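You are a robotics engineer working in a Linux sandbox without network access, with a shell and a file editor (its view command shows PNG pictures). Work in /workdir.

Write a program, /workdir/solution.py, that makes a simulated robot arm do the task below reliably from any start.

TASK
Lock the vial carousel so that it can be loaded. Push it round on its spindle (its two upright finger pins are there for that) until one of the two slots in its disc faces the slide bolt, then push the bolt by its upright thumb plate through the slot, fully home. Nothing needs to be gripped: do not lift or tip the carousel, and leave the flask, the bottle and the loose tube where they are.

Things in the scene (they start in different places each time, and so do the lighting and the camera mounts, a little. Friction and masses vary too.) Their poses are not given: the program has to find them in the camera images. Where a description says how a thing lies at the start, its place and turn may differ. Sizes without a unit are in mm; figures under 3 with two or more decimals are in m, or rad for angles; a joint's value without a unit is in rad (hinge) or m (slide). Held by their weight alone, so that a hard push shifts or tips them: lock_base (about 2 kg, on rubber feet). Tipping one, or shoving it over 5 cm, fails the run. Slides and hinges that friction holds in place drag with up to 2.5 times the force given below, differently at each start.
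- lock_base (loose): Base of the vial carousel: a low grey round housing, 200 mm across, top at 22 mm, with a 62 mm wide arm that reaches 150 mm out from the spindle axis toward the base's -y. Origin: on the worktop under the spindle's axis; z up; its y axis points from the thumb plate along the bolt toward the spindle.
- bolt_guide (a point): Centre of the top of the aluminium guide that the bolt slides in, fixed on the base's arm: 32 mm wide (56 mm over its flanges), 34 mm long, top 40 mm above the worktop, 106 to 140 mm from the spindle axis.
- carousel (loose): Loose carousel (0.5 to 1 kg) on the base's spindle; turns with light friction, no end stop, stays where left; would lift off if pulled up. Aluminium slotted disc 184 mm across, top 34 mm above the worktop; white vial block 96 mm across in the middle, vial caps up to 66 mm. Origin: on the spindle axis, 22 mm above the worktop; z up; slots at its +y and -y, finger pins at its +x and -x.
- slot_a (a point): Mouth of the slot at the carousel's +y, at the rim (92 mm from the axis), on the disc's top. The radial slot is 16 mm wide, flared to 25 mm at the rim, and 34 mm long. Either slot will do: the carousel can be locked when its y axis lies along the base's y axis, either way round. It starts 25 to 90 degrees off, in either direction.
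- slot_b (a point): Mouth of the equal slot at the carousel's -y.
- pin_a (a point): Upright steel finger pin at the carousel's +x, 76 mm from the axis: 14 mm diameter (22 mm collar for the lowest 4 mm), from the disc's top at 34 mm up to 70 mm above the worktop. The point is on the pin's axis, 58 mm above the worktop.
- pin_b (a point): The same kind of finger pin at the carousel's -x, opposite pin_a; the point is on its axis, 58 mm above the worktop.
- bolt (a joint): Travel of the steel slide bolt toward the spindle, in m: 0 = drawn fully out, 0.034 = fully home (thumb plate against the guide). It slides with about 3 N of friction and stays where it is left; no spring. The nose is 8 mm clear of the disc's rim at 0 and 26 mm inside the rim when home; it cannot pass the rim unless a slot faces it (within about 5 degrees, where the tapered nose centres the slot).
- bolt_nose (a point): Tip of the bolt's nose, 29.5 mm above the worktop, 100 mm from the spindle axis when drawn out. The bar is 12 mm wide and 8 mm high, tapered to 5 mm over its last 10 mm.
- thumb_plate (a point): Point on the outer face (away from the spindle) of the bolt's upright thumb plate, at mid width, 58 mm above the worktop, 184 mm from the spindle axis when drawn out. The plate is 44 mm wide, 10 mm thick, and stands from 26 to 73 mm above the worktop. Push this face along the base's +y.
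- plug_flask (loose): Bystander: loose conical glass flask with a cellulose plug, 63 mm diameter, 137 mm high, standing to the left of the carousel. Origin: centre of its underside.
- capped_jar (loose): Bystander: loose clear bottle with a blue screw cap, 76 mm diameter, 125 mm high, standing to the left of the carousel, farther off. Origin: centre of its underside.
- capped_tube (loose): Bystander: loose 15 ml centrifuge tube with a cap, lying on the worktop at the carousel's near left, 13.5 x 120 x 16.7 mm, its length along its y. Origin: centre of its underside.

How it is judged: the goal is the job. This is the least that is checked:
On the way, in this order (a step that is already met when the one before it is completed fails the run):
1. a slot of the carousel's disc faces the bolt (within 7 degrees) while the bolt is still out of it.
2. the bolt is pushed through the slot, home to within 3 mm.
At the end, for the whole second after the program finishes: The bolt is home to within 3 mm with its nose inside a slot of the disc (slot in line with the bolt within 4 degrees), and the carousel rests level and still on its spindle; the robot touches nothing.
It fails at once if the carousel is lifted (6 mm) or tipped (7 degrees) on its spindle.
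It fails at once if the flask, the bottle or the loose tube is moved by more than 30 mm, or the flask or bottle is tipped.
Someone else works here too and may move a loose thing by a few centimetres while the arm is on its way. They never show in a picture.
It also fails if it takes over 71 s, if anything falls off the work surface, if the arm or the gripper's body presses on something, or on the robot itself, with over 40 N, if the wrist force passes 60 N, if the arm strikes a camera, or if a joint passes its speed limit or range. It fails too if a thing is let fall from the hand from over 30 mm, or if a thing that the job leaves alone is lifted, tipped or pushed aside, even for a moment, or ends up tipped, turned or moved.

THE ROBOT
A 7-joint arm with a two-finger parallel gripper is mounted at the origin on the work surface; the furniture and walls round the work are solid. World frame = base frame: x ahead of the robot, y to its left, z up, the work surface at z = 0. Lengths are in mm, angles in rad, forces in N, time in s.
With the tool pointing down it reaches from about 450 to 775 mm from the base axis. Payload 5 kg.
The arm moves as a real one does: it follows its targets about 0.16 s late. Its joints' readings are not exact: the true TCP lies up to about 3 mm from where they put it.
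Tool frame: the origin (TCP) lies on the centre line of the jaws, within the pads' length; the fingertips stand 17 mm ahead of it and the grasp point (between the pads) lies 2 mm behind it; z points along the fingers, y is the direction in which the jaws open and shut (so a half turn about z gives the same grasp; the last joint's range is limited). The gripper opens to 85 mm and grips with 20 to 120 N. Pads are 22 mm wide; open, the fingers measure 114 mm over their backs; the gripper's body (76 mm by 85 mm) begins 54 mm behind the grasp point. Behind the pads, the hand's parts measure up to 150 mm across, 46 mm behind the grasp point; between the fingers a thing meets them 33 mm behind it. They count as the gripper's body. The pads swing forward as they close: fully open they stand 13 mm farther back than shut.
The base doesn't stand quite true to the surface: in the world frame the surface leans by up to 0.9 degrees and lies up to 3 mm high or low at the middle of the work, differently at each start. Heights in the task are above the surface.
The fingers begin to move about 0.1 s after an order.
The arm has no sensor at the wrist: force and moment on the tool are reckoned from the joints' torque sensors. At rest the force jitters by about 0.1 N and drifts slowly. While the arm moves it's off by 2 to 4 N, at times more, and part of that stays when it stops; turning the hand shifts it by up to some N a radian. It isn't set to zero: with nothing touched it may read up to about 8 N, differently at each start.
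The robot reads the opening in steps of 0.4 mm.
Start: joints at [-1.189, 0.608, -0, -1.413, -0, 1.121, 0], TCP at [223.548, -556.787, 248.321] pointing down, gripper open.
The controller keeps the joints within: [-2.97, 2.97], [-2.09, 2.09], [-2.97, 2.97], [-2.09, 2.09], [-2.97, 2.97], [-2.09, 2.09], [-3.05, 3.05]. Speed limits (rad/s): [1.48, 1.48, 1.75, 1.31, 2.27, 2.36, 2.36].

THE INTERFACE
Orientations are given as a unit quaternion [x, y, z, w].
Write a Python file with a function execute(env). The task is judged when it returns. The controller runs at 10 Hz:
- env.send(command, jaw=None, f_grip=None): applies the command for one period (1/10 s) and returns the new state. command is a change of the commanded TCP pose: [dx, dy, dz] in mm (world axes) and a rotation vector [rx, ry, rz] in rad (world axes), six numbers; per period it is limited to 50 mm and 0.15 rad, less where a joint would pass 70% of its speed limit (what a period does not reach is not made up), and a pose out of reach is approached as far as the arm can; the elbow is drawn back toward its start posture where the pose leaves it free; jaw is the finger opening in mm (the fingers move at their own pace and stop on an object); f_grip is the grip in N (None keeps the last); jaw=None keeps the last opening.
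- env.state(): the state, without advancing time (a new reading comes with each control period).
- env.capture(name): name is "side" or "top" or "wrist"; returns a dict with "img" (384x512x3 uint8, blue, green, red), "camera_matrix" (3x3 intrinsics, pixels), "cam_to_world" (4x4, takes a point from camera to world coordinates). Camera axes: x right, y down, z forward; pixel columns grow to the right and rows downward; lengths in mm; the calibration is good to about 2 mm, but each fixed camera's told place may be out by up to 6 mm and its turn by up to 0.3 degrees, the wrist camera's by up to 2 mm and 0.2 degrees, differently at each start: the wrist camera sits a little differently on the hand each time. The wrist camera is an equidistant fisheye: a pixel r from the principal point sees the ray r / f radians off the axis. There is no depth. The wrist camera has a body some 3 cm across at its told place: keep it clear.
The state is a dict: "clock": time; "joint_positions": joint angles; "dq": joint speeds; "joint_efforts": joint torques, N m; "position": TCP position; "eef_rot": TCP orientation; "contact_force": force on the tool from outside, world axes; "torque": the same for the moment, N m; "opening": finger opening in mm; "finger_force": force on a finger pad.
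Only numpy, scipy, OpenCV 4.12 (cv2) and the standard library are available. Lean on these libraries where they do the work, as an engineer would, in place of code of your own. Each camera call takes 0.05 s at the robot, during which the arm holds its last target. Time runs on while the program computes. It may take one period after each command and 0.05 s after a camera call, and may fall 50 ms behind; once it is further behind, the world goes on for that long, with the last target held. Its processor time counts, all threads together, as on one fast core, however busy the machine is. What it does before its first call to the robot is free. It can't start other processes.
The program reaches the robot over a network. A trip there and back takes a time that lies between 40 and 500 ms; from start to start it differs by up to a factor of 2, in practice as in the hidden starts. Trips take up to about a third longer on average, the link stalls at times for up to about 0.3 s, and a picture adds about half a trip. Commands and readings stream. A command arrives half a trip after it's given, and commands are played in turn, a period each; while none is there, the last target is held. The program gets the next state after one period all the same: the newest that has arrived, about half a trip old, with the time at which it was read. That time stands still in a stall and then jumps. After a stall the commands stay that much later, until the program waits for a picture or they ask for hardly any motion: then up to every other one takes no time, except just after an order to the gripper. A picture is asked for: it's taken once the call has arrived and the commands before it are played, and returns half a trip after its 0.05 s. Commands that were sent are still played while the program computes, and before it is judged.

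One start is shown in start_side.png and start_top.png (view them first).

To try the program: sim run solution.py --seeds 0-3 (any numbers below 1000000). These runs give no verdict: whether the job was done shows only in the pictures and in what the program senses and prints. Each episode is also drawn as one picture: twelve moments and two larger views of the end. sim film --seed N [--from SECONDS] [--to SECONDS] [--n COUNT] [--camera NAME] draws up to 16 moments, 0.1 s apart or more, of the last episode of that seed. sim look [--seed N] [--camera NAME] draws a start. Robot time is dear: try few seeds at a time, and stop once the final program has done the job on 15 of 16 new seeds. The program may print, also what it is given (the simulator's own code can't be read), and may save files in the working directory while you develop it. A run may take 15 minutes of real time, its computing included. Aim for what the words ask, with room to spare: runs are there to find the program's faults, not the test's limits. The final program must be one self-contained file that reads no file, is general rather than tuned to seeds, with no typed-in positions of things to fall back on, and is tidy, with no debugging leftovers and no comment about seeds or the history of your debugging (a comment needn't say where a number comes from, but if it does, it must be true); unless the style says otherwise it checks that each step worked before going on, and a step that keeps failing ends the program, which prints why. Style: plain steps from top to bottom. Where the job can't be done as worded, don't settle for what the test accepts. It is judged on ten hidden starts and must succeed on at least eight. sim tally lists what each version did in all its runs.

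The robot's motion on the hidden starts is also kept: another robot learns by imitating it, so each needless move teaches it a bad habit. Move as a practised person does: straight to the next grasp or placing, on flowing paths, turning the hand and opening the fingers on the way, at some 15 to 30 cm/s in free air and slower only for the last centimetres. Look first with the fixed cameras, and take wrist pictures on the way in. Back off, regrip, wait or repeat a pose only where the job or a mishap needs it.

View /workdir/start_side.png

View /workdir/start_top.png

```bash
cd /workdir; ls -la; sim --help; sim run --help; sim look --help; sim film --help; nproc; python3 -c "import cv2, scipy, sys; print(cv2.__version__, scipy.__version__, sys.version)"
```

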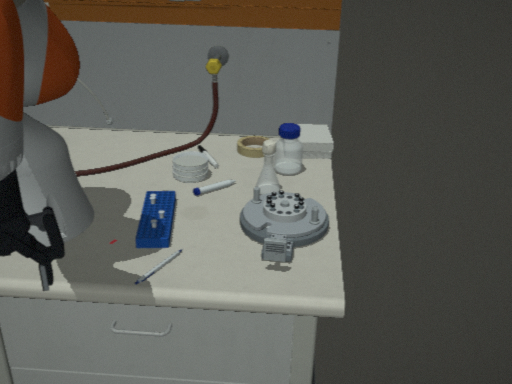

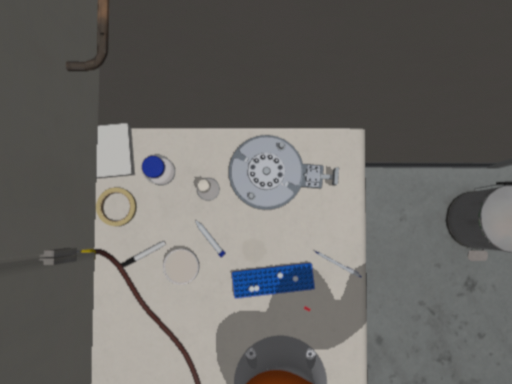

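```text
total 472
drwxr-xr-x  3 agent agent   4096 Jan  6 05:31 .
drwxr-xr-x 23 root  root    4096 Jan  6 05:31 ..
drwxr-xr-x  2 agent agent   4096 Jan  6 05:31 pics
-rw-r--r--  1 agent agent 282649 Jan  1  1970 start_side.png
-rw-r--r--  1 agent agent 181059 Jan  1  1970 start_top.png
usage: sim [-h] {run,look,film,tally} ...

positional arguments:
  {run,look,film,tally}

options:
  -h, --help            show this help message and exit
usage: sim run [-h] [--seeds SEEDS] [--film] program

positional arguments:
  program

options:
  -h, --help     show this help message and exit
  --seeds SEEDS
  --film
usage: sim look [-h] [--seed SEED] [--camera CAMERA]

options:
  -h, --help       show this help message and exit
  --seed SEED
  --camera CAMERA
usage: sim film [-h] [--seed SEED] [--from START] [--to STOP] [--n N]
                [--camera CAMERA]

options:
  -h, --help       show this help message and exit
  --seed SEED
  --from START
  --to STOP
  --n N
  --camera CAMERA
4
4.12.0 1.16.1 3.13.15 (main, Aug  5 2026, 12:25:43) [GCC 15.3.0]
```

```bash
cd /workdir; for s in 0 1 2; do sim look --seed $s; done; sim look --seed 0 --camera wrist; ls -la pics; sim tally
```

```text
picture: /workdir/pics/look_1.png
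picture: /workdir/pics/look_2.png
picture: /workdir/pics/look_3.png
picture: /workdir/pics/look_4.png
total 1172
drwxr-xr-x 2 agent agent   4096 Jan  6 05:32 .
drwxr-xr-x 3 agent agent   4096 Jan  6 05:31 ..
-rw-r--r-- 1 agent agent 282895 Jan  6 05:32 look_1.png
-rw-r--r-- 1 agent agent 281734 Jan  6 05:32 look_2.png
-rw-r--r-- 1 agent agent 284666 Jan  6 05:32 look_3.png
-rw-r--r-- 1 agent agent 331877 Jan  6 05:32 look_4.png
no runs yet
```

```bash
cd /workdir; mkdir -p d; cat > probe.py <<'E'
import numpy as np, pickle, time, os
def execute(env):
    s=env.state(); print(s)
    out={'s':s}
    for n in ['top','side','wrist']:
        c=env.capture(n); out[n]=c
        print(n,c['camera_matrix'],c['cam_to_world'],env.state()['clock'], c.keys())
    k=len(os.listdir('/workdir/d'))
    pickle.dump(out,open(f'/workdir/d/p{time.time_ns()}.pkl','wb'))
E
sim run probe.py --seeds 0-1; ls d
```

View /workdir/pics/look_4.png

View /workdir/pics/look_2.png

```text
seed 0: ran (2.16 s)
  peaks (forces smoothed over 0.04 s; joint_speed as a share of its limit): {'wrist_N': 0.03, 'joint_speed': 0.0}
  printed:
    {'clock': 0.0, 'joint_positions': array([-1.18902220e+00,  6.07787763e-01,  4.23819396e-05, -1.41319124e+00,
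           -4.89558538e-08,  1.12054181e+00,  4.16979690e-05]), 'dq': array([-2.26363838e-03, -7.60282837e-04, -1.99905132e-03,  5.32774614e-05,
            1.37339885e-03,  3.82529931e-03,  3.17083704e-04]), 'joint_efforts': array([ -1.94082228, -60.66819054,  -2.09462311,  26.37552548,
            -1.17924111,  -0.56223786,   0.12386849]), 'position': array([ 223.56588792, -556.80312237,  248.33159345]), 'eef_rot': array([ 8.28420504e-01, -5.60106657e-01,  3.65255861e-05,  1.01127415e-05]), 'contact_force': array([ 1.97525649,  2.53953578, -4.17354321]), 'torque': array([ 0.41215517, -0.13900036,  0.1093199 ]), 'finger_force': 0.0, 'opening': 85.44200000000001}
    top [[521.55195819   0.         257.33374734]
     [  0.         521.55195819 189.12477263]
     [  0.           0.           1.        ]] [[ 2.68836982e-03 -9.98561420e-01  5.35524400e-02  4.33769338e+02]
     [-9.99972976e-01 -2.31801035e-03  6.97674030e-03  5.32516858e+01]
     [-6.84256859e-03 -5.35697488e-02 -9.98540666e-01  1.38148348e+03]
     [ 0.00000000e+00  0.00000000e+00  0.00000000e+00  1.00000000e+00]] 0.2083 dict_keys(['img', 'camera_matrix', 'cam_to_world'])
    side [[595.54831463   0.         252.88585308]
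     [  0.         595.54831463 185.4648965 ]
     [  0.           0.           1.        ]] [[ 9.99507864e-01 -6.61974028e-03 -3.06628299e-02  5.24873981e+02]
     [ 2.37716970e-02 -4.77952767e-01  8.78063813e-01 -1.11011309e+03]
     [-2.04679388e-02 -8.78360593e-01 -4.77560187e-01  6.94740087e+02]
     [ 0.00000000e+00  0.00000000e+00  0.00000000e+00  1.00000000e+00]] 0.5 dict_keys(['img', 'camera_matrix', 'cam_to_world'])
    wrist [[297.31863964   0.         259.65026289]
     [  0.         297.31863964 192.96935523]
     [  0.           0.           1.        ]] [[-9.27503497e-01 -3.60717322e-01 -9.80830058e-02  2.50316050e+02]
     [-3.73814469e-01  8.95057049e-01  2.43178167e-01 -6.17746042e+02]
     [ 7.13085747e-05  2.62213448e-01 -9.65009898e-01  3.73558063e+02]
     [ 0.00000000e+00  0.00000000e+00  0.00000000e+00  1.00000000e+00]] 0.775 dict_keys(['img', 'camera_matrix', 'cam_to_world'])
seed 1: ran (2.64 s)
  peaks (forces smoothed over 0.04 s; joint_speed as a share of its limit): {'wrist_N': 0.02, 'joint_speed': 0.0}
  printed:
    {'clock': 0.0, 'joint_positions': array([-1.18899536e+00,  6.07812433e-01,  5.11667355e-06, -1.41321781e+00,
            7.55100427e-06,  1.12061269e+00, -1.12556532e-05]), 'dq': array([-1.97186247e-03, -8.44529290e-05,  2.51082000e-03,  1.39258635e-03,
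            1.49872212e-03,  1.32287622e-03,  1.18226742e-03]), 'joint_efforts': array([ 1.44325051e+00, -5.88361519e+01,  4.53165529e-01,  2.34874165e+01,
           -4.78555526e-01,  3.70939448e-01, -1.16612423e-02]), 'position': array([ 223.55038127, -556.77173589,  248.30722016]), 'eef_rot': array([ 8.28433357e-01, -5.60087647e-01, -1.81064319e-05, -1.81085475e-05]), 'contact_force': array([ 0.03092692, -3.31717121, -1.10038379]), 'torque': array([ 0.00980597,  0.00157236, -0.02142677]), 'finger_force': 0.0, 'opening': 85.44200000000001}
    top [[521.55195819   0.         257.33374734]
     [  0.         521.55195819 189.12477263]
     [  0.           0.           1.        ]] [[-1.92305152e-02 -9.99673587e-01  1.68198059e-02  4.50257839e+02]
     [-9.99790100e-01  1.91084019e-02 -7.39092954e-03  5.52237239e+01]
     [ 7.06711744e-03 -1.69584068e-02 -9.99831220e-01  1.37471690e+03]
     [ 0.00000000e+00  0.00000000e+00  0.00000000e+00  1.00000000e+00]] 0.3167 dict_keys(['img', 'camera_matrix', 'cam_to_world'])
    side [[595.54831463   0.         252.88585308]
     [  0.         595.54831463 185.4648965 ]
     [  0.           0.           1.        ]] [[ 9.98812940e-01  2.66391093e-03 -4.86375742e-02  5.51287417e+02]
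     [ 4.30976391e-02 -5.13657134e-01  8.56912448e-01 -1.09868413e+03]
     [-2.27002985e-02 -8.57991406e-01 -5.13162200e-01  7.25056948e+02]
     [ 0.00000000e+00  0.00000000e+00  0.00000000e+00  1.00000000e+00]] 0.7667 dict_keys(['img', 'camera_matrix', 'cam_to_world'])
    wrist [[297.31863964   0.         259.65026289]
     [  0.         297.31863964 192.96935523]
     [  0.           0.           1.        ]] [[-9.27503472e-01 -3.60717385e-01 -9.80830108e-02  2.50316765e+02]
     [-3.73814532e-01  8.95057088e-01  2.43177929e-01 -6.17745883e+02]
     [ 7.13874506e-05  2.62213228e-01 -9.65009957e-01  3.73558041e+02]
     [ 0.00000000e+00  0.00000000e+00  0.00000000e+00  1.00000000e+00]] 1.2167 dict_keys(['img', 'camera_matrix', 'cam_to_world'])
2 run
p1799213548728682032.pkl
p1799213549241238791.pkl
```

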